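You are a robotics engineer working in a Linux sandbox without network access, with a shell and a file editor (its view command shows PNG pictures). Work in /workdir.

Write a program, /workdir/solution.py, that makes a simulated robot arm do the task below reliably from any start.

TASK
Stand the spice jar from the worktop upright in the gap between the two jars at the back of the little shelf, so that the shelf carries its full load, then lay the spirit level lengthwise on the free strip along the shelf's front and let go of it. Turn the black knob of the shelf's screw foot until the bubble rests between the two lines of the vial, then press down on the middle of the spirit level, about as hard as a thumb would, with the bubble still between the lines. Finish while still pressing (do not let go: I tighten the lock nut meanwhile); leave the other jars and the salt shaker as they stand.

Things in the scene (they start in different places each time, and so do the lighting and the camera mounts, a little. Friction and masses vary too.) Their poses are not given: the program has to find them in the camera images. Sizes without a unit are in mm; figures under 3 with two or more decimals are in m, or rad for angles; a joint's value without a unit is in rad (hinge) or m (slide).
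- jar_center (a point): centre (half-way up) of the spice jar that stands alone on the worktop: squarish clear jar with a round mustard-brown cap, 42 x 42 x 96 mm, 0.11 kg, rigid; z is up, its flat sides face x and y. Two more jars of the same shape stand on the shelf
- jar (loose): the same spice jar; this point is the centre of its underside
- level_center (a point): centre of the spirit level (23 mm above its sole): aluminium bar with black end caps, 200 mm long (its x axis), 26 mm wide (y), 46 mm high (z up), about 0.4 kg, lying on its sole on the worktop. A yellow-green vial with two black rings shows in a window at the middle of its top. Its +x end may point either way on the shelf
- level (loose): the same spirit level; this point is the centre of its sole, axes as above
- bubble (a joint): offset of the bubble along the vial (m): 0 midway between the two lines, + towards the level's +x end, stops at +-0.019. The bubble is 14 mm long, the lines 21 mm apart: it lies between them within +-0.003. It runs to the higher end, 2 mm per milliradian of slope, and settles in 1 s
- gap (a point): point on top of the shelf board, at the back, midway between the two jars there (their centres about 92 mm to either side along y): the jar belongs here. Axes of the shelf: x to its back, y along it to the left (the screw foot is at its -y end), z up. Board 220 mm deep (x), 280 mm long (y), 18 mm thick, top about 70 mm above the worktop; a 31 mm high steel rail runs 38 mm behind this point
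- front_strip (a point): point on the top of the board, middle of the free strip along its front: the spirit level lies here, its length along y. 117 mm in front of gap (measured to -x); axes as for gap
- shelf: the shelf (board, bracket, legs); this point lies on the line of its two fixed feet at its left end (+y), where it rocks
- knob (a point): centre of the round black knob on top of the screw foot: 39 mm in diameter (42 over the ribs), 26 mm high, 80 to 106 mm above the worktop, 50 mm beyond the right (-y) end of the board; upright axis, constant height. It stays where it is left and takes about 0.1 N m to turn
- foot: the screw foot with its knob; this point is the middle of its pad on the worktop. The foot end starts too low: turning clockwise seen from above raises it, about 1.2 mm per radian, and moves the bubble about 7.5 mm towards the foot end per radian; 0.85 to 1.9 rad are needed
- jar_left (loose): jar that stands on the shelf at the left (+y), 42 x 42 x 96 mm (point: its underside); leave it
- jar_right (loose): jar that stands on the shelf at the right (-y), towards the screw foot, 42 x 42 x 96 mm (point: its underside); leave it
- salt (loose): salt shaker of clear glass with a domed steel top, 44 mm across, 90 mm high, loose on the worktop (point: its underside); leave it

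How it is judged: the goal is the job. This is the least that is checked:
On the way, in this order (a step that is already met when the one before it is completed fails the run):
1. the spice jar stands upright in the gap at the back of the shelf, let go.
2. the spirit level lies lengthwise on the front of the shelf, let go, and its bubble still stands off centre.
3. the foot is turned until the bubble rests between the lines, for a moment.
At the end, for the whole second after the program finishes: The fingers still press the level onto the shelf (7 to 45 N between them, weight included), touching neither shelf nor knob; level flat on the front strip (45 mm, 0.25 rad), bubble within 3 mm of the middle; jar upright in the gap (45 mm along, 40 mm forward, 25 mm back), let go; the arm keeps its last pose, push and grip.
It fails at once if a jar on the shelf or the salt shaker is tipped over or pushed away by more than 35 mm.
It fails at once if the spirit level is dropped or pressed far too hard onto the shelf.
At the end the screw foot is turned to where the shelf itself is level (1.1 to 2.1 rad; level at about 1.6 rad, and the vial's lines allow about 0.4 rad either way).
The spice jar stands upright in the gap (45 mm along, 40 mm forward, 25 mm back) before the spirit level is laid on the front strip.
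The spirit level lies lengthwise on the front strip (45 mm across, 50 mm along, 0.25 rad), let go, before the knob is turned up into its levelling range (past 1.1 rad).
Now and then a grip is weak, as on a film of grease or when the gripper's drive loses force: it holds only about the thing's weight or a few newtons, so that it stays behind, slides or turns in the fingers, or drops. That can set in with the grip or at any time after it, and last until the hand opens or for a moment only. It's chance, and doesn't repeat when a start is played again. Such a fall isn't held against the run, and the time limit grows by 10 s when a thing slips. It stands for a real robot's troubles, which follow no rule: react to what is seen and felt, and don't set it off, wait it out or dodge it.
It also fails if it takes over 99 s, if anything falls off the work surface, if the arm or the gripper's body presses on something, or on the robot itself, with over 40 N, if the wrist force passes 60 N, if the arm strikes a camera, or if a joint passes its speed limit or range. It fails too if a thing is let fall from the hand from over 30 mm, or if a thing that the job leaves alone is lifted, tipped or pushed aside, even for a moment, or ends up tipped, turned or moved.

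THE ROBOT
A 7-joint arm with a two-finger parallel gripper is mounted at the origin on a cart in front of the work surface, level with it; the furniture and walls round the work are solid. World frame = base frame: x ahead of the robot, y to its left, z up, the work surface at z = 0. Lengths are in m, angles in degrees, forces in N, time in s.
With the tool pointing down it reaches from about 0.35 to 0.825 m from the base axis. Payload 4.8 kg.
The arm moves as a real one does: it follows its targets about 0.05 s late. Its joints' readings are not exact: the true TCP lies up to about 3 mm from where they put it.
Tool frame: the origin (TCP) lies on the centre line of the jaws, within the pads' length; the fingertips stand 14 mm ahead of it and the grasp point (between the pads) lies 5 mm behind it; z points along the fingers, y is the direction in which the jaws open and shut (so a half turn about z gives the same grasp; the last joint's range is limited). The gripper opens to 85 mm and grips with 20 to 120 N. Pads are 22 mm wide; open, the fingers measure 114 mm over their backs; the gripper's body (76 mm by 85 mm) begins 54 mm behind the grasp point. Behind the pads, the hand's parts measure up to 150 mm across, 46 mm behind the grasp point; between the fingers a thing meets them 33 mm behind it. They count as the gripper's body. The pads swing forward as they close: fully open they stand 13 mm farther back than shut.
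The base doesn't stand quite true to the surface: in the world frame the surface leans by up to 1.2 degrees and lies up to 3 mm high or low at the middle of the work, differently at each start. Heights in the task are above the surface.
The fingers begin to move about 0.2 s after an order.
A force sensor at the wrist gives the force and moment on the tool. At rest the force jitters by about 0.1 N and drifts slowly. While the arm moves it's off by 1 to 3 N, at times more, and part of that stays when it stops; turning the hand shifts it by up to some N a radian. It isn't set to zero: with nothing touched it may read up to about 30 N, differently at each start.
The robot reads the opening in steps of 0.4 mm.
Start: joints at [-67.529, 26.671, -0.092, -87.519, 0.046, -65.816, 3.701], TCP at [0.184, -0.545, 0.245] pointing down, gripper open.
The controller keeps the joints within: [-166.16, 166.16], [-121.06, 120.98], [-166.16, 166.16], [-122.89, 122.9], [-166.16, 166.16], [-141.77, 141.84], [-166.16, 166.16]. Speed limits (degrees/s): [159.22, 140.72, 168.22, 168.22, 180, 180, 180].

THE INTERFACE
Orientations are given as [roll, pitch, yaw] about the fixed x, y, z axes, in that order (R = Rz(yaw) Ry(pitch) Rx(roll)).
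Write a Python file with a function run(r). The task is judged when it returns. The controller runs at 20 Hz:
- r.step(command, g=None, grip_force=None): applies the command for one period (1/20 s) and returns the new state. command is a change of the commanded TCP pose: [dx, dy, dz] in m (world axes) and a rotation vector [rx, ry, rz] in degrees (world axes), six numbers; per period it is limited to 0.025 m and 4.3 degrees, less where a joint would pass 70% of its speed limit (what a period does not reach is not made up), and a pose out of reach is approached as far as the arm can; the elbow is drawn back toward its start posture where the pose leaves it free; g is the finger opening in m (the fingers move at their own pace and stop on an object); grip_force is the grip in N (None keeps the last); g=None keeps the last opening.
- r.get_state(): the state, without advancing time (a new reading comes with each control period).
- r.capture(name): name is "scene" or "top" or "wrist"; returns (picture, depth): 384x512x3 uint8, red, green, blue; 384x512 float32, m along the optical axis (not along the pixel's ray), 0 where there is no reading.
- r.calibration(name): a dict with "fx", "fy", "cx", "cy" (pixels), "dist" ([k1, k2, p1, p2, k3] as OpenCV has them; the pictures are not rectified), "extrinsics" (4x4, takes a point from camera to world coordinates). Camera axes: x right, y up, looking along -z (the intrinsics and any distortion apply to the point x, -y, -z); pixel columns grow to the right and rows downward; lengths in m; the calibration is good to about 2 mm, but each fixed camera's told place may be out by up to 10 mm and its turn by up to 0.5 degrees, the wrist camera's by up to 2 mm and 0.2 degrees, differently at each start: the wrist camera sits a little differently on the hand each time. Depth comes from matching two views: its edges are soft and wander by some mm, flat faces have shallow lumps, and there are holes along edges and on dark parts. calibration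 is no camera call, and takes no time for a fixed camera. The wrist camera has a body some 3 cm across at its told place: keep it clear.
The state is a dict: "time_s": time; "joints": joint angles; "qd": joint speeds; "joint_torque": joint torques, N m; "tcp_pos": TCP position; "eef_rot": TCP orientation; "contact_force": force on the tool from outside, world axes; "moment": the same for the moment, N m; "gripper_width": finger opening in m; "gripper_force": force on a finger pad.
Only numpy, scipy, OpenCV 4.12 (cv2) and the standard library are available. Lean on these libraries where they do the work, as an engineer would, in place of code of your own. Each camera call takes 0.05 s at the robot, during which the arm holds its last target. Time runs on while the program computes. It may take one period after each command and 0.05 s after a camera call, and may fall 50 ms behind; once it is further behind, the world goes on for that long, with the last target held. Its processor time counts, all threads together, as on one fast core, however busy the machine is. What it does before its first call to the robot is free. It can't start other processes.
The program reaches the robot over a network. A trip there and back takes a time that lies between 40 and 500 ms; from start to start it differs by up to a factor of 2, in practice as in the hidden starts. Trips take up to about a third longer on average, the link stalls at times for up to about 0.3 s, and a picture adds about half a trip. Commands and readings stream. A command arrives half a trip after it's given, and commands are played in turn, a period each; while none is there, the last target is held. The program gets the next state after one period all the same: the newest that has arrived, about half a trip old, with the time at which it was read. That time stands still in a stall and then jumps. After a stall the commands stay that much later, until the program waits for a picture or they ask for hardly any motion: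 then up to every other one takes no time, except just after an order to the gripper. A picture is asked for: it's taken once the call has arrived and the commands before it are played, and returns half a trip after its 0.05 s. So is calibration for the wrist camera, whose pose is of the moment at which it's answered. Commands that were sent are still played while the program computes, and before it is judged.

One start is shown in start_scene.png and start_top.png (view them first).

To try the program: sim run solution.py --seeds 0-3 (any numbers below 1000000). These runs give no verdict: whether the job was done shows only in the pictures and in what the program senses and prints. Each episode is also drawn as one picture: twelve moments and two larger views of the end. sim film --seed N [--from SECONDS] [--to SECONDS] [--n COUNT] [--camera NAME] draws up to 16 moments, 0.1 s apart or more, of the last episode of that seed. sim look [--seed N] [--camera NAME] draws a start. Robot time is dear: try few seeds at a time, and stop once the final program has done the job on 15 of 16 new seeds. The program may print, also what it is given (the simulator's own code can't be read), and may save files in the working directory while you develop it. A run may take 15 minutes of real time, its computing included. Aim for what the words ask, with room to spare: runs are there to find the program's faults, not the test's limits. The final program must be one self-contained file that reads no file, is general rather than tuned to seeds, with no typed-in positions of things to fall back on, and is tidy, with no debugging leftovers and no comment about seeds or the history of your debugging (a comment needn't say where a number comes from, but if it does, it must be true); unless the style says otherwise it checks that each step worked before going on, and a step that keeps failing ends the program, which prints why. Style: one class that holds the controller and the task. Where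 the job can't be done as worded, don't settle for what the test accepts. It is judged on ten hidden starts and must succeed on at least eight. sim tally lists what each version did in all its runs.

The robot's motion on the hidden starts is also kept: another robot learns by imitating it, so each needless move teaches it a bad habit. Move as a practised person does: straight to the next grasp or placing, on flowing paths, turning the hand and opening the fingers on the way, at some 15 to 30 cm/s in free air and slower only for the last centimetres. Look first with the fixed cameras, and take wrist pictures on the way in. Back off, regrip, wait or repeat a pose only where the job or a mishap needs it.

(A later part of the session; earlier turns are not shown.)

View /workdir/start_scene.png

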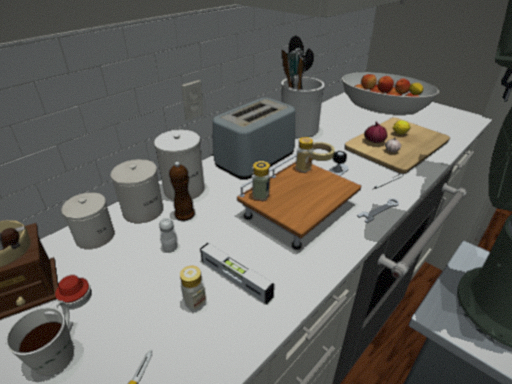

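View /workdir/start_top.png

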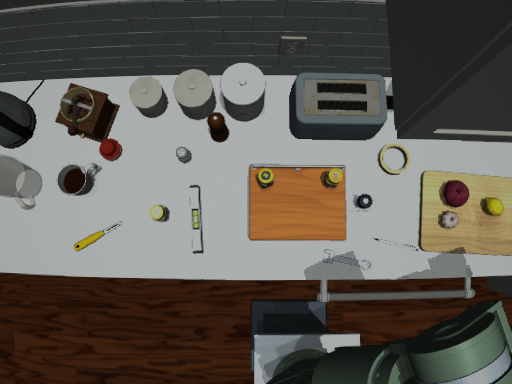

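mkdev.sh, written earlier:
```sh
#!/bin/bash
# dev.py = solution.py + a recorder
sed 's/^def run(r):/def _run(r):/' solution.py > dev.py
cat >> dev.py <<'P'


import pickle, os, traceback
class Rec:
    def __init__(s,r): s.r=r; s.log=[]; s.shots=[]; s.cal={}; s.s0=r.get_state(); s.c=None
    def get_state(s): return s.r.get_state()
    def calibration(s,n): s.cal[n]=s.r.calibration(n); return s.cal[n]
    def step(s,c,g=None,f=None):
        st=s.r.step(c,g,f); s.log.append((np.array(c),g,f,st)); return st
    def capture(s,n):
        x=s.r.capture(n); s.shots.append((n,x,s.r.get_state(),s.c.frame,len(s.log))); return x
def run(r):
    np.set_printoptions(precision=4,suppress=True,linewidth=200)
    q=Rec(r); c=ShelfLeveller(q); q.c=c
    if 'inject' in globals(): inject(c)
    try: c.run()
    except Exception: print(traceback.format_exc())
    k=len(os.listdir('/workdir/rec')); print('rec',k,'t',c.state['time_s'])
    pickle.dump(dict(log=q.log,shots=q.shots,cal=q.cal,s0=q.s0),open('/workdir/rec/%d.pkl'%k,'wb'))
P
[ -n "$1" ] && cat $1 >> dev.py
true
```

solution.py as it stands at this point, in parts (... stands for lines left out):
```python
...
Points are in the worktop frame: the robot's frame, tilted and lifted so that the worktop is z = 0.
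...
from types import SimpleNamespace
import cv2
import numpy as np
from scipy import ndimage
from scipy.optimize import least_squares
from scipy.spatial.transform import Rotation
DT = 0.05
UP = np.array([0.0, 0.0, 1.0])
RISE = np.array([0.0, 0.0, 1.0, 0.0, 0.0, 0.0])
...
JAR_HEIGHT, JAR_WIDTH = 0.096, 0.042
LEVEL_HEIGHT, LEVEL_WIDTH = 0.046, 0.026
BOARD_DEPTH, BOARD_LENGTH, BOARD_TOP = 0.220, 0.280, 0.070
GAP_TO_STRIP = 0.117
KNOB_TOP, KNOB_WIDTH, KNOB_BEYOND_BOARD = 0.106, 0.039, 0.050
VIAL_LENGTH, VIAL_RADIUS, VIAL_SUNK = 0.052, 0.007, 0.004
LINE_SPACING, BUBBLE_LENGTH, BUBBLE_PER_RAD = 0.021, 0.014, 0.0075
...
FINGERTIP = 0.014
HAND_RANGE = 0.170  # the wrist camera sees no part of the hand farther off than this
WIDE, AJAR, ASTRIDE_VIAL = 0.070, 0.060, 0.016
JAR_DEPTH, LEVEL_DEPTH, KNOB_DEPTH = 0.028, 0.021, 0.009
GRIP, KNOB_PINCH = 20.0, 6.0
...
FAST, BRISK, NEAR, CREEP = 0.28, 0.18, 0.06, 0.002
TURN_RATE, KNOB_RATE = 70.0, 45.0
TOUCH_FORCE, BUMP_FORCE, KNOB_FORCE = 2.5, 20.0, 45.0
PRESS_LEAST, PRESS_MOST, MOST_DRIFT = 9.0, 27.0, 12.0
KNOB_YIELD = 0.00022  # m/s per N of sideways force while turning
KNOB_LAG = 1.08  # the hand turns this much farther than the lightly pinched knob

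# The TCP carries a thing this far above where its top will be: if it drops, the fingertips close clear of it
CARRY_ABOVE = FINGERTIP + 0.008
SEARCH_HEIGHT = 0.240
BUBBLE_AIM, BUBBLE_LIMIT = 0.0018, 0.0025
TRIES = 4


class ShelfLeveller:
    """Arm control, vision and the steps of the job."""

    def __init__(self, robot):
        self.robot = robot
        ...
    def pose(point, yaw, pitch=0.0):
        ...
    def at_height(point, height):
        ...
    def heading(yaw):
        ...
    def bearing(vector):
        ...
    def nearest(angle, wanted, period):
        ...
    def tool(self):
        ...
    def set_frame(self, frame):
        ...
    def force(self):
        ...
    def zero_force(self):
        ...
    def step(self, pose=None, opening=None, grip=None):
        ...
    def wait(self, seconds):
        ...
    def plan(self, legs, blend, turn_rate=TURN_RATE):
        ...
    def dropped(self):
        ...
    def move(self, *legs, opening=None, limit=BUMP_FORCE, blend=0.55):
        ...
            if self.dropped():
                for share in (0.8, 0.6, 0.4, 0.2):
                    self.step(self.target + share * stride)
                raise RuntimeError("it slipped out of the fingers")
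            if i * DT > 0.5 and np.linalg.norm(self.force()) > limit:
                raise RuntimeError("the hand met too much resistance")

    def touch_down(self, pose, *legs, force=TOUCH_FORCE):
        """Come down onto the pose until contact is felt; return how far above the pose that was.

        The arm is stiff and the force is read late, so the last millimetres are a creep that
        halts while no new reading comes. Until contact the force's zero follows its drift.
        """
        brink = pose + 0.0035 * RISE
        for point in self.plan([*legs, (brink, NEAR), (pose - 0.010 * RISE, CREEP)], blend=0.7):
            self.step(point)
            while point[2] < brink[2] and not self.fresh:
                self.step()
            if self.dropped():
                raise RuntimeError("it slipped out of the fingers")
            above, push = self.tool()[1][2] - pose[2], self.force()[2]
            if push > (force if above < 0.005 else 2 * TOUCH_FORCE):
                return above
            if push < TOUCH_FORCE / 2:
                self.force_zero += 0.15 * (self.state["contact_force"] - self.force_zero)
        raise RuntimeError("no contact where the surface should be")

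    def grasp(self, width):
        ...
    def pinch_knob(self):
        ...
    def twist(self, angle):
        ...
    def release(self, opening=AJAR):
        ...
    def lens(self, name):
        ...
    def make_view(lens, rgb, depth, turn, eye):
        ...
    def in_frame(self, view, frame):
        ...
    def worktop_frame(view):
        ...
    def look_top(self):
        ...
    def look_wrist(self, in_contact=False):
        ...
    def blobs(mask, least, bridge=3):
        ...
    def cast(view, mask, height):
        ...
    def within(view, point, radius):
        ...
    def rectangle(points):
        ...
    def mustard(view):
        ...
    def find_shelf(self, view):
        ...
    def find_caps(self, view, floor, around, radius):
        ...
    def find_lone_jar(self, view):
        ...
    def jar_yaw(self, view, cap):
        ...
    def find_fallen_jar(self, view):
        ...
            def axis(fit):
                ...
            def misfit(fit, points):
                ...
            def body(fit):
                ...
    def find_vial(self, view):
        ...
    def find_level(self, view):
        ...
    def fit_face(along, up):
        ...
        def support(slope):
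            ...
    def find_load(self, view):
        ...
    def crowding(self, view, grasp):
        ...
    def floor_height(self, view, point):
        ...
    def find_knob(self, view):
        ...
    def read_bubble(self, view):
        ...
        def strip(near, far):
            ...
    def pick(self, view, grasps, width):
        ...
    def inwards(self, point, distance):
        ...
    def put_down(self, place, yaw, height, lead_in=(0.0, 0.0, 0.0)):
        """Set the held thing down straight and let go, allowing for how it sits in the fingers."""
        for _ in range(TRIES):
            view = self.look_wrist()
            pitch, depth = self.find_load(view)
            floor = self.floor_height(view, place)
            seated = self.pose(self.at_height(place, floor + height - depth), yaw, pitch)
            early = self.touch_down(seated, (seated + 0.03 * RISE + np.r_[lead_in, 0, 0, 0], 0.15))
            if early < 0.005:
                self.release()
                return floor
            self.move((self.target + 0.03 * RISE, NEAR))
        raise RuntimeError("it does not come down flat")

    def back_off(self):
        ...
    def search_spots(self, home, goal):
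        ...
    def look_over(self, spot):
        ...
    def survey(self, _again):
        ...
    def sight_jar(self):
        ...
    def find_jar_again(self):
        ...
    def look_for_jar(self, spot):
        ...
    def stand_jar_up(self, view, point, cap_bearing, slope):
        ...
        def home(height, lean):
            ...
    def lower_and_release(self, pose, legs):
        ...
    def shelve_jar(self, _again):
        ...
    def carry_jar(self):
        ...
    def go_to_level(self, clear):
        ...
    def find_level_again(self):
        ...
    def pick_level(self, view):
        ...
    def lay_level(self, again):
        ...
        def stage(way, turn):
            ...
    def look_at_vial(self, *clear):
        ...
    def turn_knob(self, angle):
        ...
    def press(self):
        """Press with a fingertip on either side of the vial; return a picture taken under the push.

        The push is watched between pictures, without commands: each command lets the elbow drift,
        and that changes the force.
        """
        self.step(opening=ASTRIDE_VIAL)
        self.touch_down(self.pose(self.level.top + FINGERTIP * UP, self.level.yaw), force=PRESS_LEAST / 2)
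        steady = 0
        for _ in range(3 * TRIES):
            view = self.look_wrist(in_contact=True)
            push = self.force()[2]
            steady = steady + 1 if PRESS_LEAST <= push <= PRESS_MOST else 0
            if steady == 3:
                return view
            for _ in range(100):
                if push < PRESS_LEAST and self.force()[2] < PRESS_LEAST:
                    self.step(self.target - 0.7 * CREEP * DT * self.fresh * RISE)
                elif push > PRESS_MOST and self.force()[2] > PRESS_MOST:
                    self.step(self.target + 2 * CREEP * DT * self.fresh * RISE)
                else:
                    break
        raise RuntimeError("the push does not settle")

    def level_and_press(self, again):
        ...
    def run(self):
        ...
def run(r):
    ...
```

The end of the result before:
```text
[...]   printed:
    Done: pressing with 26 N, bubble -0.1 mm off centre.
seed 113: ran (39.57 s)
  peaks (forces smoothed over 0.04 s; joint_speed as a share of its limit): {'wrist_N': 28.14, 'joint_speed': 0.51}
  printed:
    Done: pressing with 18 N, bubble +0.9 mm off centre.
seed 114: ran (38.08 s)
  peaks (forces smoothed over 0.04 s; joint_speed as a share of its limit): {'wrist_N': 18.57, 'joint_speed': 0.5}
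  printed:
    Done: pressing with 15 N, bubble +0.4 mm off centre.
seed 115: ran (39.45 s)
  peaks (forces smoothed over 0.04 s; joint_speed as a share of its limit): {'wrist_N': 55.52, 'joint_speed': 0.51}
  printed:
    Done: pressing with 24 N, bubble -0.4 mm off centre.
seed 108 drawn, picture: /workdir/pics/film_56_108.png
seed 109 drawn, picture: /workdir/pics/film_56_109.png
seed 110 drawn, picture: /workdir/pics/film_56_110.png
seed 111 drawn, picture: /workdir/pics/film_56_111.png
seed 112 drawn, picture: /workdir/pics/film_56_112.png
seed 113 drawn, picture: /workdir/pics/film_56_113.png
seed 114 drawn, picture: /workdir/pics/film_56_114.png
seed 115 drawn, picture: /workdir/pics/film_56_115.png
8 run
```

```bash
cd /workdir && cat mkdev.sh; cat pk.py; cat tr.py; ./mkdev.sh && sim run dev.py --seeds 115; ls rec | sort -n | tail -3
```

View /workdir/pics/film_56_115.png

```text
#!/bin/bash
# dev.py = solution.py + a recorder
sed 's/^def run(r):/def _run(r):/' solution.py > dev.py
cat >> dev.py <<'P'


import pickle, os, traceback
class Rec:
    def __init__(s,r):
        s.r=r; s.n=0; s.c=None; k=0
        while True:
            try: s.f=open('/workdir/rec/%d.pkl'%k,'xb'); break
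            except FileExistsError: k+=1
        print('rec',k); s.put('s0',r.get_state())
    def put(s,*a): pickle.dump(a,s.f); s.f.flush()
    def get_state(s): return s.r.get_state()
    def calibration(s,n): c=s.r.calibration(n); s.put('cal',(n,c)); return c
    def step(s,c,g=None,f=None):
        st=s.r.step(c,g,f); s.n+=1; s.put('log',(np.array(c),g,f,st)); return st
    def capture(s,n):
        x=s.r.capture(n); s.put('shots',(n,x,s.r.get_state(),s.c.frame,s.n)); return x
def run(r):
    np.set_printoptions(precision=4,suppress=True,linewidth=200,legacy='1.25')
    q=Rec(r); c=ShelfLeveller(q); q.c=c
    def spy(n):
        f=getattr(c,n)
        def g(*a,**k):
            x=f(*a,**k); print('  %.1f'%c.state['time_s'],n,np.round(x,4) if n in('find_load','touch_down','read_bubble','jar_yaw') else x, np.round(c.force(),1) if n in('touch_down','pinch_knob') else '', c.state['gripper_force'] if n=='pinch_knob' else ''); return x
        setattr(c,n,g)
    for n in ('find_load','touch_down','read_bubble','pinch_knob','find_fallen_jar'): spy(n)
    if 'inject' in globals(): inject(c)
    try: c.run()
    except Exception: print(traceback.format_exc())
P
[ -n "$1" ] && cat $1 >> dev.py
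true
from rd import rd
import sys,numpy as np
for k in sys.argv[1:]:
    d=rd(k);f0=d['shots'][1][2]['contact_force'];ev=[];on=False
    for c,g,f,s in d['log']:
        F=np.linalg.norm(s['contact_force']-f0)
        if F>12:
            if not ev or s['time_s']-ev[-1][2]>.8: ev.append([s['time_s'],F,0])
            ev[-1][1]=max(ev[-1][1],F);ev[-1][2]=s['time_s']
    print(k,' '.join('%.1fs:%.0fN'%(a,b) for a,b,_ in ev))
from rd import rd
import pickle,sys,numpy as np
np.set_printoptions(precision=1,suppress=True,linewidth=200,floatmode='fixed')
d=rd(sys.argv[1]);a,b=map(float,sys.argv[2:4]);k=int(sys.argv[4]) if len(sys.argv)>4 else 1
p=d['s0']['tcp_pos'].copy();f0=None
for i,(c,g,f,s) in enumerate(d['log']):
    p=p+c[:3]
    if a<=s['time_s']<=b:
        if f0 is None:f0=s['contact_force'];m0=s['moment']
        if i%k==0 or g is not None:print('%.2f'%s['time_s'],p*1e3,(s['tcp_pos']-p)*1e3,'F',s['contact_force']-f0,'Mz%.2f'%(s['moment']-m0)[2],'yaw%.1f w%.1f gf%.0f'%(s['eef_rot'][2],s['gripper_width']*1e3,s['gripper_force']),'' if g is None else g)
seed 115: ran (38.1 s, 0.14 s of it while the program computed)
  peaks (forces smoothed over 0.04 s; joint_speed as a share of its limit): {'wrist_N': 52.16, 'joint_speed': 0.51}
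  printed:
    rec 27
      10.0 find_load [-1.5996  0.0274]  
      12.3 touch_down 0.002 [0.6 0.  3.9] 
      20.1 find_load [0.1653 0.0207]  
      22.0 touch_down 0.0025 [-0.2 -0.8  3.3] 
      23.5 read_bubble 0.0145  
      27.1 pinch_knob None [-4.7  1.2  6.1] 10.294629335403442
      33.9 read_bubble -0.0004  
      35.4 touch_down 0.0046 [-8.2 -8.9 46.6] 
      36.8 read_bubble -0.0004  
    Done: pressing with 20 N, bubble -0.4 mm off centre.
seed 115 drawn, picture: /workdir/pics/film_57_115.png
1 run
25.pkl
26.pkl
27.pkl
```

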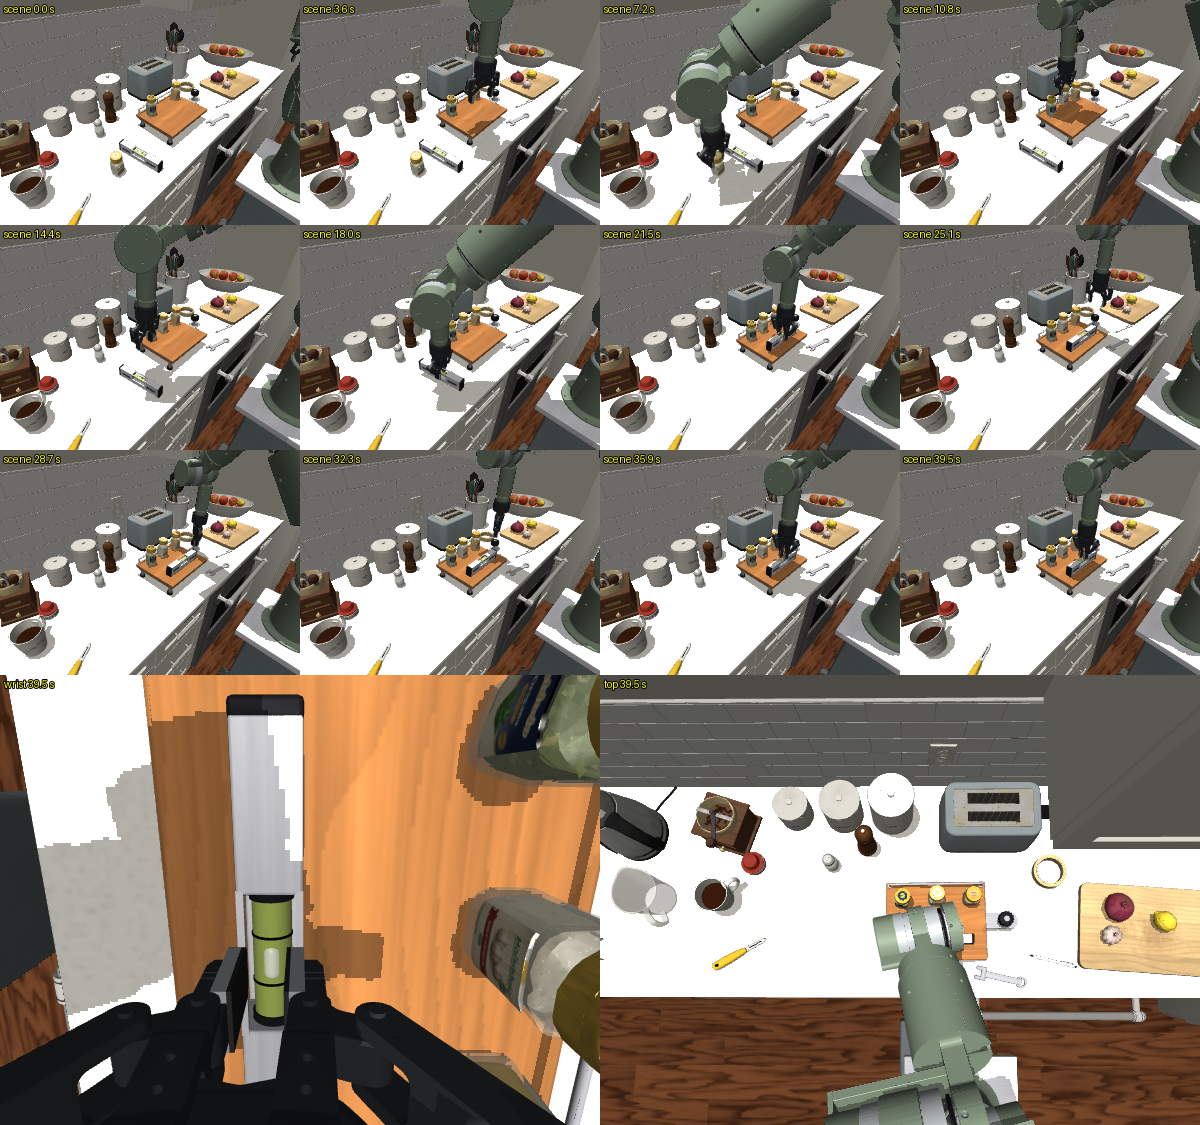

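```bash
cd /workdir && python3 tr.py 27 33.9 37; cat off.py; cat rd.py; ls -la rec; sim tally | tail -40
```

```text
33.94 [454.8  33.4 165.9] [-0.9 -2.5  2.0] F [0.0 0.0 0.0] Mz0.00 yaw91.1 w59.9 gf0 0.016
33.98 [454.8  33.4 165.9] [-1.2 -2.3  1.2] F [ 0.5 -0.9  0.7] Mz-0.01 yaw91.1 w59.9 gf0 
34.04 [454.8  33.4 165.8] [-1.6 -1.9  0.3] F [ 0.6  0.1 -0.1] Mz-0.00 yaw91.1 w59.9 gf0 
34.09 [454.9  33.6 165.7] [-2.3 -1.4 -0.2] F [ 1.0  0.1 -0.4] Mz0.00 yaw91.1 w59.9 gf0 
34.14 [455.0  33.9 165.4] [-3.3 -1.5 -0.4] F [0.2 0.0 0.1] Mz-0.00 yaw91.1 w59.9 gf0 
34.19 [455.3  34.4 164.9] [-3.7 -2.0 -0.1] F [ 0.2 -0.4 -0.0] Mz0.01 yaw91.1 w58.5 gf0 
34.24 [455.6  35.2 164.2] [-3.6 -2.8  0.8] F [ 0.2 -0.6  0.1] Mz-0.00 yaw91.0 w51.8 gf0 
34.29 [456.1  36.2 163.2] [-3.0 -3.4  2.0] F [ 0.1  0.1 -0.4] Mz0.01 yaw91.0 w44.4 gf0 
34.34 [456.7  37.5 162.0] [-2.3 -3.9  3.3] F [ 0.7 -0.3 -0.1] Mz0.00 yaw91.0 w36.6 gf0 
34.39 [457.5  39.1 160.5] [-2.1 -4.4  4.4] F [ 0.7 -0.5 -0.3] Mz0.01 yaw91.1 w29.2 gf0 
34.44 [458.3  40.8 158.9] [-2.1 -5.0  5.3] F [ 1.3 -1.0 -0.5] Mz0.02 yaw91.1 w21.8 gf0 
34.49 [459.2  42.8 157.1] [-2.3 -5.5  5.9] F [ 0.4 -1.2 -0.3] Mz0.01 yaw91.2 w16.3 gf0 
34.54 [460.1  44.8 155.2] [-2.5 -5.9  6.2] F [ 0.7 -1.2  0.3] Mz-0.02 yaw91.1 w15.9 gf0 
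34.59 [461.1  46.8 153.3] [-2.6 -6.1  6.2] F [ 0.1 -0.5  0.1] Mz0.01 yaw91.1 w15.9 gf0 
34.64 [462.1  48.9 151.4] [-2.8 -6.1  6.1] F [-0.1 -1.1  0.2] Mz0.01 yaw91.1 w15.9 gf0 
34.69 [463.1  51.0 149.4] [-2.9 -6.1  5.8] F [-0.4 -0.5  0.9] Mz0.01 yaw91.1 w15.9 gf0 
34.74 [464.0  53.1 147.5] [-2.9 -6.0  5.5] F [ 0.7 -1.7  0.3] Mz0.00 yaw91.1 w15.9 gf0 
34.79 [465.0  55.1 145.6] [-3.0 -6.0  5.3] F [ 0.5 -0.0 -0.3] Mz0.01 yaw91.1 w15.9 gf0 
34.84 [466.0  57.2 143.6] [-3.0 -6.0  5.2] F [ 0.7 -0.6 -1.0] Mz-0.00 yaw91.1 w15.9 gf0 
34.89 [467.0  59.3 141.7] [-3.0 -6.0  5.2] F [ 0.1 -0.0 -0.5] Mz-0.00 yaw91.0 w15.9 gf0 
34.94 [467.9  61.3 139.8] [-2.9 -6.0  5.3] F [ 0.8 -0.4  0.2] Mz-0.00 yaw91.0 w15.9 gf0 
34.99 [468.8  63.3 138.0] [-2.8 -5.9  5.4] F [1.0 0.1 0.2] Mz0.01 yaw91.0 w15.9 gf0 
35.04 [469.7  65.1 136.3] [-2.6 -5.7  5.3] F [ 0.5 -0.9 -0.1] Mz0.02 yaw91.0 w15.9 gf0 
35.09 [470.5  66.7 134.7] [-2.3 -5.3  5.2] F [ 0.4 -1.5 -0.2] Mz0.01 yaw91.0 w15.9 gf0 
35.14 [471.1  68.1 133.4] [-2.0 -4.7  4.8] F [ 0.1 -1.4  0.1] Mz0.01 yaw91.0 w15.9 gf0 
35.19 [471.7  69.3 132.3] [-1.7 -4.0  4.2] F [ 0.6 -1.0 -0.1] Mz-0.01 yaw91.0 w15.9 gf0 
35.24 [472.1  70.1 131.4] [-1.4 -3.3  3.4] F [ 0.3 -1.1 -0.8] Mz0.01 yaw91.0 w15.9 gf0 
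35.29 [472.4  70.7 130.8] [-1.1 -2.5  2.6] F [0.1 0.1 0.6] Mz0.01 yaw91.0 w15.9 gf0 
35.34 [472.5  71.1 130.3] [-0.8 -1.8  1.8] F [ 0.7 -0.5  0.2] Mz0.01 yaw91.0 w15.9 gf0 
35.39 [472.6  71.3 130.0] [-0.6 -1.6  1.4] F [-7.5 -9.5 46.6] Mz-0.03 yaw91.0 w15.9 gf23 
35.63 [472.6  71.3 130.2] [ 0.2 -1.6  1.4] F [-12.7  -6.7  35.4] Mz0.04 yaw90.8 w15.9 gf18 
35.68 [472.6  71.3 130.4] [ 0.2 -1.6  1.2] F [-12.7  -6.6  35.6] Mz0.02 yaw90.8 w15.9 gf18 
35.73 [472.6  71.3 130.6] [ 0.2 -1.6  1.0] F [-12.6  -6.4  35.4] Mz0.03 yaw90.8 w15.9 gf18 
35.78 [472.6  71.3 130.8] [ 0.0 -1.6  0.8] F [-10.8  -7.7  30.5] Mz0.02 yaw90.8 w15.9 gf15 
35.83 [472.6  71.3 131.0] [-0.2 -1.6  0.7] F [-7.3 -6.4 18.5] Mz0.05 yaw90.7 w15.9 gf9 
36.08 [472.6  71.3 131.0] [ 0.7 -0.3  1.0] F [ 0.6 -1.0  0.3] Mz0.01 yaw90.8 w15.9 gf0 
36.12 [472.6  71.3 130.9] [ 0.6 -0.3  0.9] F [ 1.1 -0.4  2.6] Mz0.00 yaw90.8 w15.9 gf1 
36.17 [472.6  71.3 130.8] [ 0.6 -0.3  0.9] F [ 1.2 -0.9  6.4] Mz0.00 yaw90.9 w15.9 gf3 
36.23 [472.6  71.3 130.8] [ 0.6 -0.3  1.0] F [2.7 0.4 9.2] Mz-0.01 yaw90.9 w15.9 gf5 
from rd import rd
import pickle,numpy as np,cv2,sys,time
import solution as S
np.set_printoptions(precision=4,suppress=True,linewidth=200)
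class Fake:
    def __init__(s,d):s.d=d
    def get_state(s):return s.d['s']
    def calibration(s,n):return s.d[n+'_cal']
    def capture(s,n):return s.d[n]
    def step(s,*a):return s.d['s']
def load(k):
    d=rd(k);f=Fake(dict(s=d['s0'],top=d['shots'][0][1],**{n+'_cal':v for n,v in d['cal'].items()}))
    c=S.ShelfLeveller(f);c.survey(0)
    def V(i):
        n,x,s,fr,_=d['shots'][i];f.d[n]=x;f.d['s']=s;c.frame=fr;c.state=s
        a,p=c.tool();c.target=np.r_[p,(a*S.Rotation.from_euler('x',180,degrees=True)).as_euler('ZYX',degrees=True)]
        return c.look_wrist() if n=='wrist' else c.look_top()
    return c,V,d
if __name__=='__main__':
  for k in range(8):
    c=S.ShelfLeveller(Fake(pickle.load(open(f'data/g{k}.pkl','rb'))));c.survey(0);print(c.jar,c.level)
  c,V,d=load(0)
  for i in(2,5):print(c.find_load(V(i)))
  for i in(3,6):v=V(i);t=time.process_time();c.level=c.find_level(v);print(c.level,c.read_bubble(v),time.process_time()-t)
  print(c.find_knob(V(7)))
  c,V,d=load(1)
  v=V(2);c.level=c.find_level(v);print(c.level,c.read_bubble(v),c.read_bubble(V(3)))
import pickle
def rd(k):
    f=open(f'rec/{k}.pkl','rb');d=dict(log=[],shots=[],cal={})
    while True:
        try:x=pickle.load(f)
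        except Exception:return d
        if isinstance(x,dict):return x
        n,v=x
        if n=='s0':d[n]=v
        elif n=='cal':d[n][v[0]]=v[1]
        else:d[n].append(v)
total 462524
drwxr-xr-x 2 agent agent     4096 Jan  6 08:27 .
drwxr-xr-x 5 agent agent     4096 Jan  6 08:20 ..
-rw-r--r-- 1 agent agent 11302193 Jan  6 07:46 0.pkl
-rw-r--r-- 1 agent agent  5806103 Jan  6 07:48 1.pkl
-rw-r--r-- 1 agent agent 20231570 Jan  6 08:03 10.pkl
-rw-r--r-- 1 agent agent 19989486 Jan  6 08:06 11.pkl
-rw-r--r-- 1 agent agent 19851027 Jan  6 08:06 12.pkl
-rw-r--r-- 1 agent agent 17112855 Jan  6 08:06 13.pkl
-rw-r--r-- 1 agent agent 19982846 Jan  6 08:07 14.pkl
-rw-r--r-- 1 agent agent 17107881 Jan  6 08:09 15.pkl
-rw-r--r-- 1 agent agent 17102078 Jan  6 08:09 16.pkl
-rw-r--r-- 1 agent agent 17101249 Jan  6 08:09 17.pkl
-rw-r--r-- 1 agent agent 17092130 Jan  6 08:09 18.pkl
-rw-r--r-- 1 agent agent 17064773 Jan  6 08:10 19.pkl
-rw-r--r-- 1 agent agent 14365588 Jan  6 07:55 2.pkl
-rw-r--r-- 1 agent agent 17103736 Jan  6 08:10 20.pkl
-rw-r--r-- 1 agent agent 19741512 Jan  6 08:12 21.pkl
-rw-r--r-- 1 agent agent 18744792 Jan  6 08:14 22.pkl
-rw-r--r-- 1 agent agent 21392545 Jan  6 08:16 23.pkl
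-rw-r--r-- 1 agent agent  4326923 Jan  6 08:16 24.pkl
-rw-r--r-- 1 agent agent  5718375 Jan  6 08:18 25.pkl
-rw-r--r-- 1 agent agent 17083011 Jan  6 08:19 26.pkl
-rw-r--r-- 1 agent agent 19846850 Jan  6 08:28 27.pkl
-rw-r--r-- 1 agent agent 22693597 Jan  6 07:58 3.pkl
-rw-r--r-- 1 agent agent 19959626 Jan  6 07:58 4.pkl
-rw-r--r-- 1 agent agent 18461192 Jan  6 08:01 5.pkl
-rw-r--r-- 1 agent agent 17053988 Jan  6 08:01 6.pkl
-rw-r--r-- 1 agent agent 17110360 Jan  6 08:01 7.pkl
-rw-r--r-- 1 agent agent 17097925 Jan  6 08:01 8.pkl
-rw-r--r-- 1 agent agent 23106535 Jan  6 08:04 9.pkl
versions 1-8: 22 runs
version 9, dev.py: 2 runs, on seeds 0-1; peak wrist force 42 N, highest fall 2 mm
version 10, dev.py: 4 runs, on seeds 0,7-9; peak wrist force 49 N, highest fall 0 mm
version 11, dev.py: 6 runs, on seeds 10-15; peak wrist force 42 N, highest fall 0 mm
version 12, dev.py: 1 runs, on seeds 14; peak wrist force 7 N, highest fall 63 mm
version 13, dev.py: 1 runs, on seeds 14; peak wrist force 25 N, highest fall 63 mm
version 14, dev.py: 1 runs, on seeds 14; peak wrist force 36 N, highest fall 22 mm
version 15, dev.py: 1 runs, on seeds 12; peak wrist force 48 N, highest fall 32 mm
version 16, dev.py: 1 runs, on seeds 12; peak wrist force 68 N, highest fall 32 mm
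version 17, dev.py: 1 runs, on seeds 14; peak wrist force 18 N, highest fall 0 mm
version 18, solution.py: 8 runs, on seeds 100-107; peak wrist force 34 N, highest fall 0 mm
version 19, solution.py as it stands: 8 runs, on seeds 108-115; peak wrist force 56 N, highest fall 0 mm
version 20, dev.py: 1 runs, on seeds 115; peak wrist force 52 N, highest fall 0 mm
```

```bash
cd /workdir && cat > hz.py <<'E'
from off import *
for k in [2,6,7,8,10,11,12,13,14,15,16,17,18,19,20,21,22,23,26,27]:
  try:
    c,V,d=load(k);sh=d['shots'];log=d['log']
    def contact(i,thr):
        n=sh[i][4];f0=sh[i][2]['contact_force'].copy()
        for _,g,_,s in log[n:]:
            F=(s['contact_force']-f0)[2]
            if F>thr:
                c.state=s;return c.tool()[1][2],F
            if F<1.25:f0+=.15*(s['contact_force']-f0)
    out=[];loads=[]
    for i,x in enumerate(sh):
        if x[0]!='wrist' or i<2:continue
        w=x[2]['gripper_width']
        v=V(i)
        if .037<w<.05 or .022<w<.03:
            p,dep=c.find_load(v);J=w>.03
            fl=c.floor_height(v,c.shelf.gap if J else c.shelf.strip)
            z,F=contact(i,3);out.append('%s floor %.1f depth %.1f early %.1f'%('J' if J else 'L',fl*1e3,dep*1e3,(z-(fl+(.096 if J else .046)-dep))*1e3))
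        elif .013<w<.019:
            v=V(i-1);l=c.find_level(v);fl=c.floor_height(v,c.shelf.strip);z,F=contact(i-1,4.5)
            out.append('P floor %.1f top %.1f early %.1f F%.0f z %.1f'%(fl*1e3,l.top[2]*1e3,(z-l.top[2]-.014)*1e3,F,z*1e3));break
    print(k,' | '.join(out))
  except Exception as e:print(k,repr(e))
E
python3 hz.py
```

```text
2 RuntimeError('the spirit level is not in view')
6 J floor 69.3 depth 21.2 early 0.8 | L floor 67.3 depth 19.9 early 1.4 | P floor 68.1 top 114.0 early 2.3 F13 z 130.3
7 J floor 69.1 depth 27.1 early 0.7 | L floor 67.4 depth 19.8 early 1.0 | P floor 67.7 top 113.6 early 0.2 F8 z 127.8
8 J floor 69.5 depth 27.3 early 0.7 | L floor 67.9 depth 20.3 early 1.1 | P floor 68.2 top 114.1 early -0.8 F6 z 127.3
10 J floor 69.4 depth 28.1 early 0.8 | L floor 67.6 depth 20.0 early 1.2 | P floor 67.8 top 113.9 early 0.9 F7 z 128.8
11 J floor 69.6 depth 27.9 early 2.0 | L floor 68.5 depth 20.6 early 1.1 | P floor 69.6 top 115.8 early 1.0 F9 z 130.8
12 J floor 69.1 depth 25.9 early 0.7 | L floor 67.4 depth 20.1 early 1.4
13 J floor 68.3 depth 23.3 early 0.2 | L floor 66.6 depth 19.7 early 0.8 | P floor 67.1 top 112.9 early -0.2 F8 z 126.7
14 J floor 70.2 depth 26.5 early 1.0 | L floor 68.7 depth 20.4 early 1.8 | P floor 69.8 top 115.9 early -0.4 F12 z 129.5
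15 J floor 67.9 depth 27.3 early 0.9 | L floor 66.9 depth 19.8 early 0.9 | P floor 67.4 top 113.3 early 1.5 F9 z 128.8
16 J floor 69.9 depth 24.0 early 0.8 | L floor 68.2 depth 19.8 early 1.3 | P floor 68.4 top 114.6 early 2.1 F5 z 130.7
17 J floor 68.9 depth 27.9 early 1.7 | L floor 67.2 depth 21.5 early 2.4 | P floor 68.2 top 114.6 early 1.5 F6 z 130.0
18 J floor 70.0 depth 27.3 early 1.5 | L floor 67.2 depth 20.8 early 2.8 | P floor 68.9 top 115.3 early 0.3 F5 z 129.6
19 J floor 70.1 depth 27.7 early 1.2 | L floor 68.2 depth 20.1 early 1.9 | P floor 68.3 top 114.7 early 1.7 F14 z 130.4
20 J floor 69.4 depth 27.0 early 1.0 | L floor 67.4 depth 12.7 early -2.5 | P floor 67.9 top 113.9 early -0.1 F6 z 127.8
21 
22 J floor 69.8 depth 29.1 early 1.5
23 J floor 70.1 depth 27.7 early 1.2 | L floor 69.8 depth 21.6 early 1.1 | P floor 68.2 top 114.5 early 2.0 F7 z 130.4
26 J floor 70.0 depth 27.7 early 1.2 | L floor 67.8 depth 20.1 early 2.3 | P floor 67.8 top 114.2 early 2.1 F6 z 130.3
27 J floor 69.4 depth 27.4 early 2.0 | L floor 68.1 depth 20.7 early 2.4 | P floor 68.8 top 115.0 early 4.6 F47 z 133.6
```

```bash
cd /workdir && python3 - <<'E'
exec(open('ed.py').read())
rep("SEARCH_HEIGHT = 0.240\n","""SEARCH_HEIGHT = 0.240
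# The creep starts this far above the expected contact; for the press, the camera's height error adds to it
SET_MARGIN, PRESS_MARGIN = 0.005, 0.007
""")
rep("def touch_down(self, pose, *legs, force=TOUCH_FORCE):","def touch_down(self, pose, *legs, force=TOUCH_FORCE, margin=SET_MARGIN):")
rep("brink = pose + 0.0035 * RISE","brink = pose + margin * RISE")
rep("if push > (force if above < 0.005 else 2 * TOUCH_FORCE):","if push > (force if above < margin + 0.001 else 2 * TOUCH_FORCE):")
rep("if early < 0.005:","if early < SET_MARGIN + 0.001:")
rep("""        self.touch_down(self.pose(self.level.top + FINGERTIP * UP, self.level.yaw), force=PRESS_LEAST / 2)
""","""        touching = self.pose(self.level.top + FINGERTIP * UP, self.level.yaw)
        self.touch_down(touching, force=PRESS_LEAST / 2, margin=PRESS_MARGIN)
""")
save()
E
awk 'length>120' solution.py; sim run solution.py --seeds 115-119
```

```text
seed 115: ran (39.97 s)
  peaks (forces smoothed over 0.04 s; joint_speed as a share of its limit): {'wrist_N': 23.97, 'joint_speed': 0.51}
  printed:
    Done: pressing with 15 N, bubble -0.3 mm off centre.
seed 116: ran (41.79 s)
  peaks (forces smoothed over 0.04 s; joint_speed as a share of its limit): {'wrist_N': 26.07, 'joint_speed': 0.47}
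  printed:
    Done: pressing with 25 N, bubble +0.6 mm off centre.
seed 117: ran (40.02 s)
  peaks (forces smoothed over 0.04 s; joint_speed as a share of its limit): {'wrist_N': 19.58, 'joint_speed': 0.51}
  printed:
    Done: pressing with 16 N, bubble +0.2 mm off centre.
seed 118: ran (41.44 s)
  peaks (forces smoothed over 0.04 s; joint_speed as a share of its limit): {'wrist_N': 24.37, 'joint_speed': 0.49}
  printed:
    Done: pressing with 11 N, bubble +0.4 mm off centre.
seed 119: ran (41.38 s)
  peaks (forces smoothed over 0.04 s; joint_speed as a share of its limit): {'wrist_N': 24.8, 'joint_speed': 0.53}
  printed:
    Done: pressing with 11 N, bubble +0.9 mm off centre.
seed 115 drawn, picture: /workdir/pics/film_62_115.png
seed 116 drawn, picture: /workdir/pics/film_62_116.png
seed 117 drawn, picture: /workdir/pics/film_62_117.png
seed 118 drawn, picture: /workdir/pics/film_62_118.png
seed 119 drawn, picture: /workdir/pics/film_62_119.png
5 run
```

```bash
cd /workdir && sim run solution.py --seeds 120-125 | grep -v drawn; sim run solution.py --seeds 126-131 | grep -v drawn; ls -t pics | head -13
```

```text
seed 120: ran (41.92 s)
  peaks (forces smoothed over 0.04 s; joint_speed as a share of its limit): {'wrist_N': 24.72, 'joint_speed': 0.53}
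  printed:
    Done: pressing with 11 N, bubble +0.5 mm off centre.
seed 121: ran (49.03 s)
  peaks (forces smoothed over 0.04 s; joint_speed as a share of its limit): {'wrist_N': 27.0, 'joint_speed': 0.51}
  printed:
    20.4 s, laying the level: it slipped out of the fingers
    Done: pressing with 12 N, bubble +0.9 mm off centre.
seed 122: ran (40.15 s)
  peaks (forces smoothed over 0.04 s; joint_speed as a share of its limit): {'wrist_N': 18.8, 'joint_speed': 0.51}
  printed:
    Done: pressing with 13 N, bubble +0.4 mm off centre.
seed 123: ran (42.82 s)
  peaks (forces smoothed over 0.04 s; joint_speed as a share of its limit): {'wrist_N': 22.89, 'joint_speed': 0.52}
  printed:
    Done: pressing with 13 N, bubble +0.2 mm off centre.
seed 124: ran (42.37 s)
  peaks (forces smoothed over 0.04 s; joint_speed as a share of its limit): {'wrist_N': 19.72, 'joint_speed': 0.49}
  printed:
    Done: pressing with 18 N, bubble +0.9 mm off centre.
seed 125: ran (41.99 s)
  peaks (forces smoothed over 0.04 s; joint_speed as a share of its limit): {'wrist_N': 24.62, 'joint_speed': 0.5}
  printed:
    Done: pressing with 14 N, bubble -0.4 mm off centre.
6 run
seed 126: ran (42.93 s)
  peaks (forces smoothed over 0.04 s; joint_speed as a share of its limit): {'wrist_N': 21.96, 'joint_speed': 0.47}
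  printed:
    Done: pressing with 14 N, bubble +0.4 mm off centre.
seed 127: ran (48.06 s)
  peaks (forces smoothed over 0.04 s; joint_speed as a share of its limit): {'wrist_N': 18.0, 'joint_speed': 0.52}
  printed:
    19.4 s, laying the level: it slipped out of the fingers
    Done: pressing with 13 N, bubble +1.0 mm off centre.
seed 128: ran (44.53 s)
  peaks (forces smoothed over 0.04 s; joint_speed as a share of its limit): {'wrist_N': 25.57, 'joint_speed': 0.49}
  printed:
    Done: pressing with 19 N, bubble -0.5 mm off centre.
seed 129: ran (40.42 s)
  peaks (forces smoothed over 0.04 s; joint_speed as a share of its limit): {'wrist_N': 18.54, 'joint_speed': 0.52}
  printed:
    Done: pressing with 13 N, bubble +0.9 mm off centre.
seed 130: ran (39.99 s, 0.05 s of it while the program computed)
  peaks (forces smoothed over 0.04 s; joint_speed as a share of its limit): {'wrist_N': 16.08, 'joint_speed': 0.52}
  printed:
    Done: pressing with 12 N, bubble +0.4 mm off centre.
seed 131: ran (42.84 s, 0.05 s of it while the program computed)
  peaks (forces smoothed over 0.04 s; joint_speed as a share of its limit): {'wrist_N': 27.72, 'joint_speed': 0.52}
  printed:
    Done: pressing with 13 N, bubble -0.3 mm off centre.
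6 run
film_74_131.png
film_74_130.png
film_74_129.png
film_74_128.png
film_74_127.png
film_74_126.png
film_68_125.png
film_68_124.png
film_68_123.png
film_68_122.png
film_68_121.png
film_68_120.png
film_62_119.png
```

```bash
cd /workdir && python3 - <<'E'
import cv2,glob,numpy as np
fs=[sorted(glob.glob(f'pics/film_*_{s}.png'))[-1] for s in range(116,132)]
T=[]
for s,f in zip(range(116,132),fs):
    im=cv2.imread(f);a=im[675:,100:600];b=cv2.resize(im[450:675,900:1200],(600,450))
    t=cv2.resize(np.hstack([a,b]),None,fx=.68,fy=.68,interpolation=cv2.INTER_AREA);cv2.putText(t,str(s),(5,40),0,1,(0,0,255),2);T.append(t)
for n in (0,1):cv2.imwrite(f'pics/ends{n}.png',np.vstack([np.hstack(T[8*n+2*i:8*n+2*i+2]) for i in range(4)]))
E
sim tally | tail -3; sim film --seed 121 --from 18 --to 30 --n 12; sim film --seed 127 --from 17.5 --to 29 --n 12
```

View /workdir/pics/ends0.png

View /workdir/pics/ends1.png

```text
version 19, solution.py: 8 runs, on seeds 108-115; peak wrist force 56 N, highest fall 0 mm
version 20, dev.py: 1 runs, on seeds 115; peak wrist force 52 N, highest fall 0 mm
version 21, solution.py as it stands: 17 runs, on seeds 115-131; peak wrist force 28 N, highest fall 0 mm
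picture: /workdir/pics/part_4_121.png
picture: /workdir/pics/part_5_127.png
```

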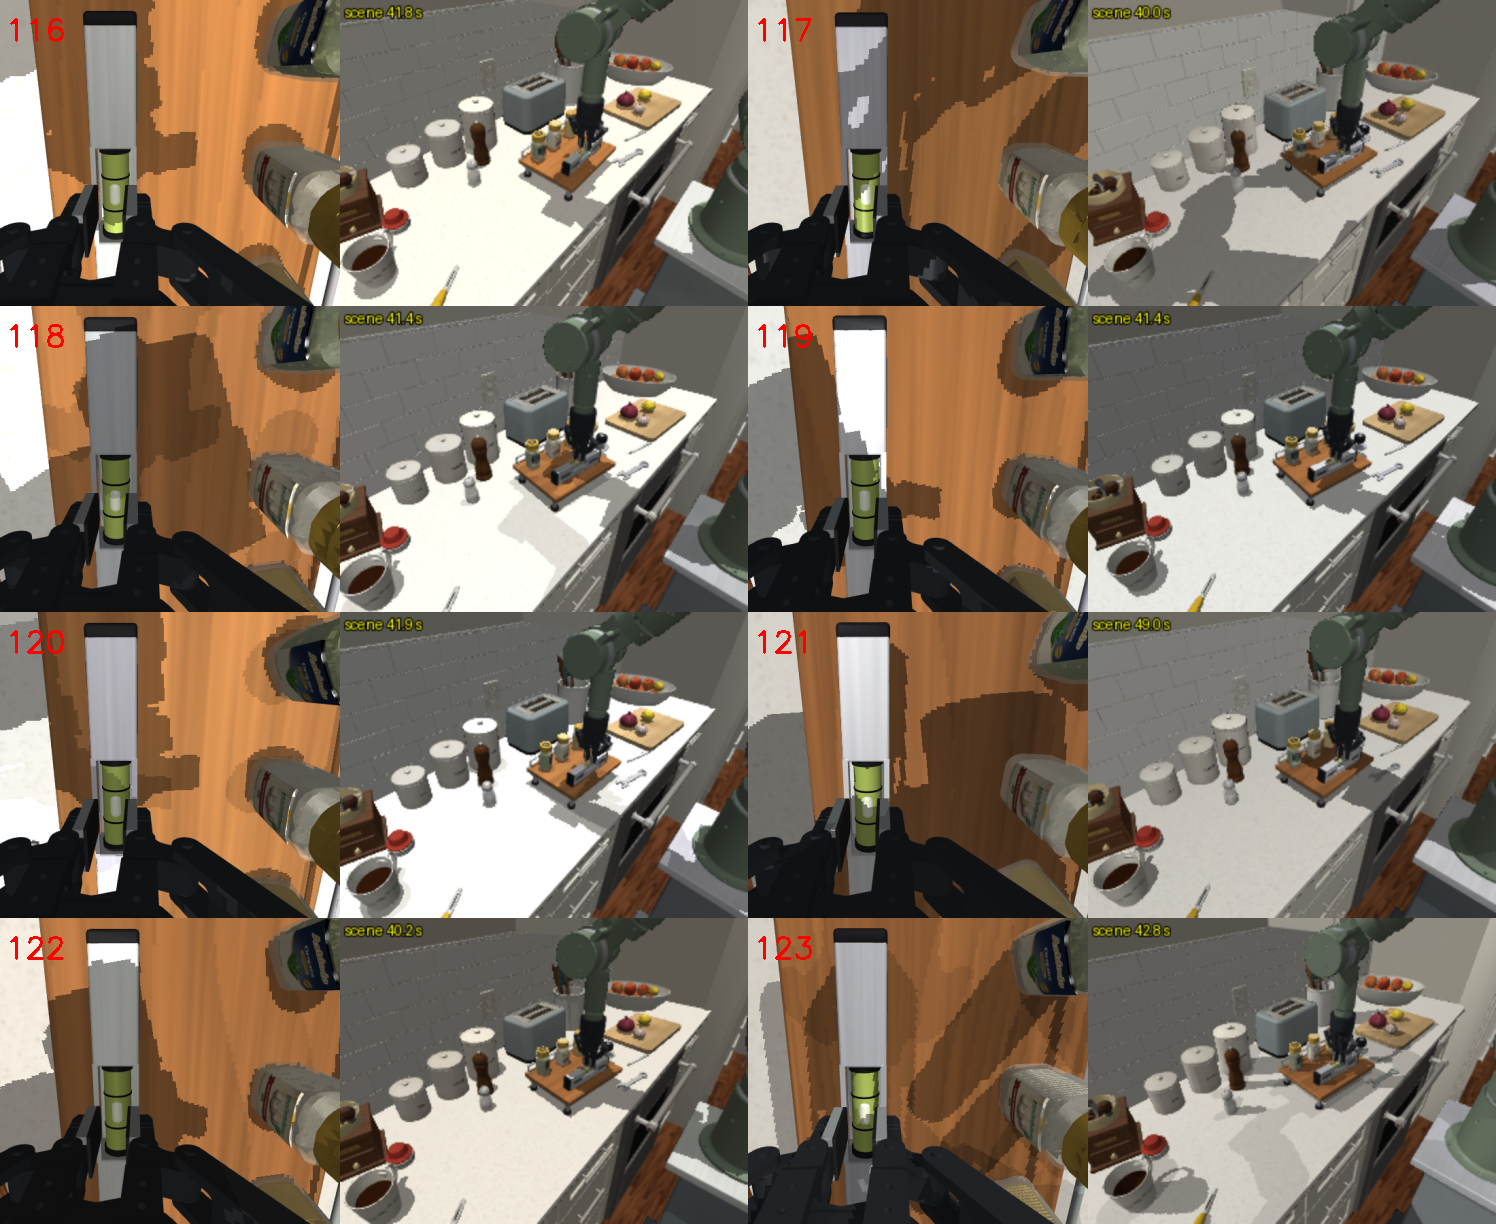

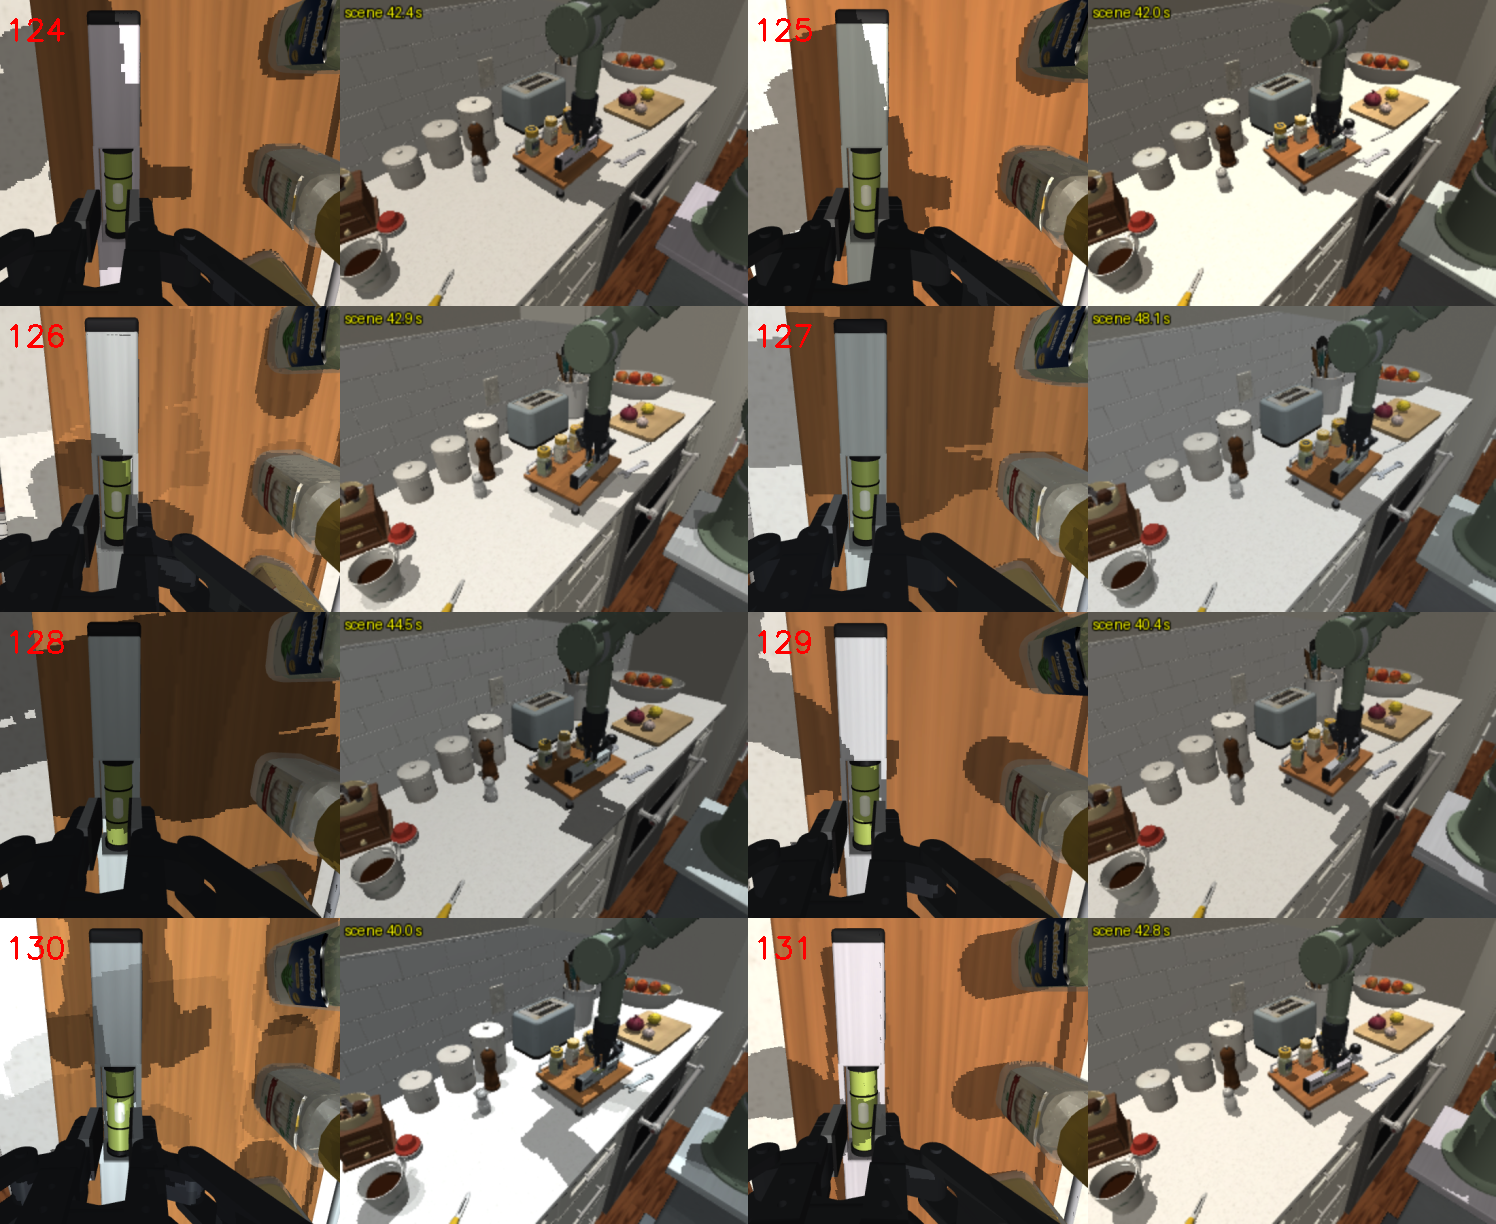

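View /workdir/pics/part_4_121.png

View /workdir/pics/part_5_127.png

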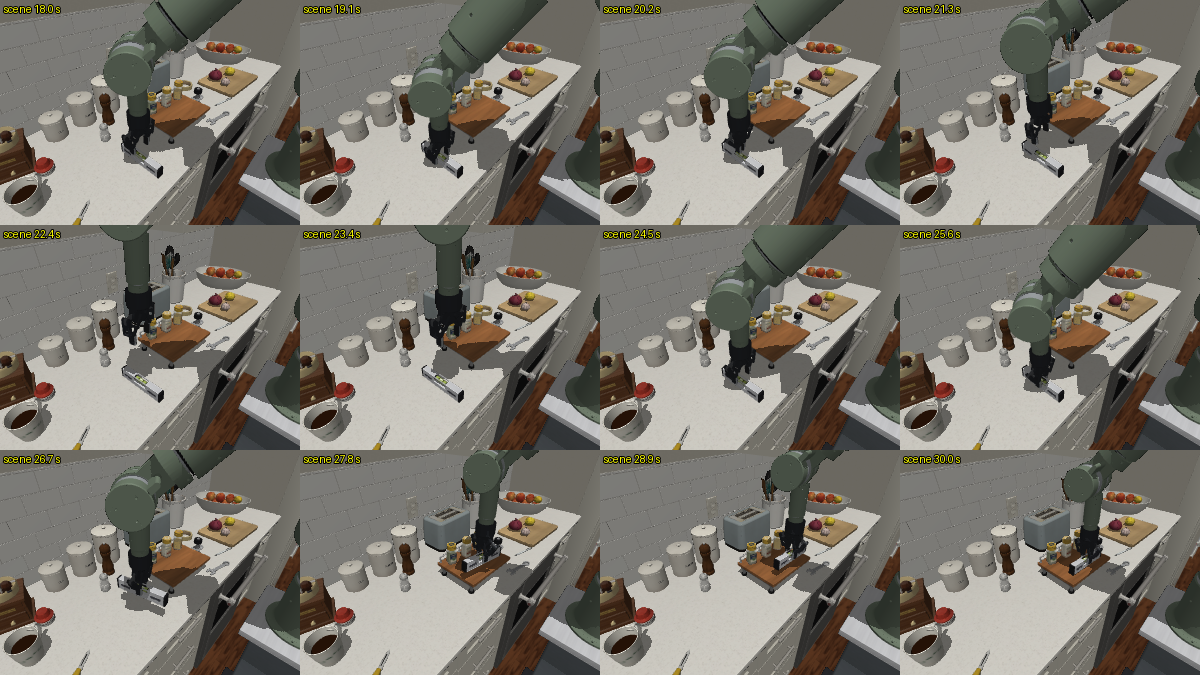

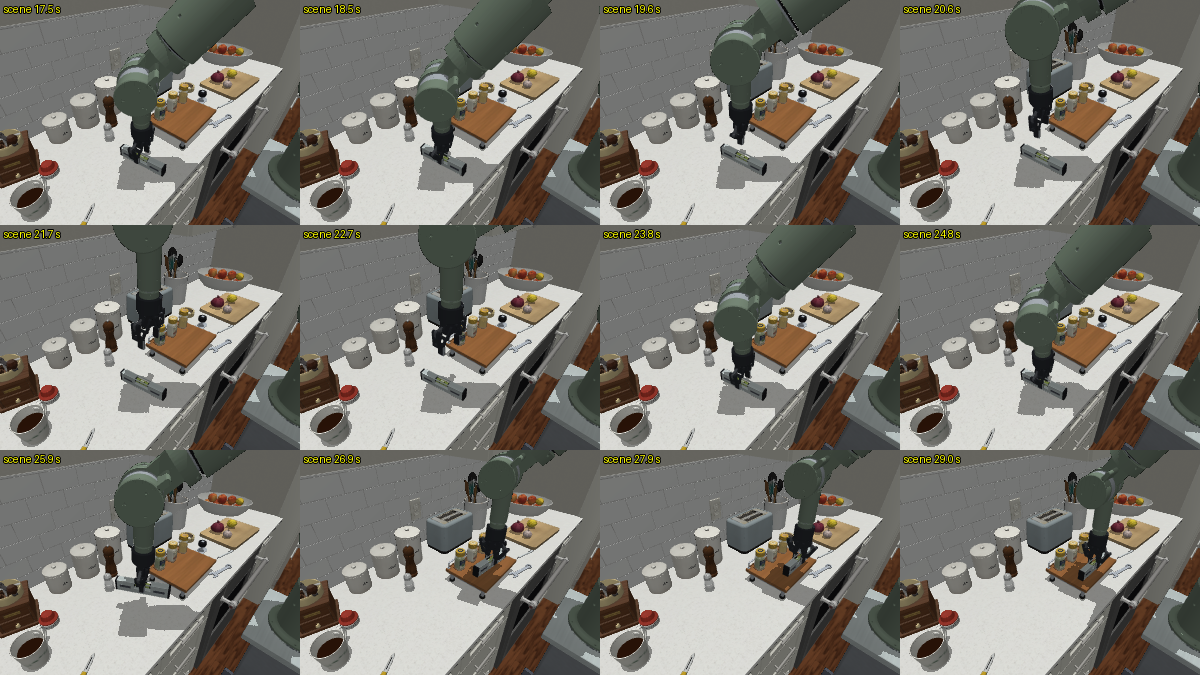

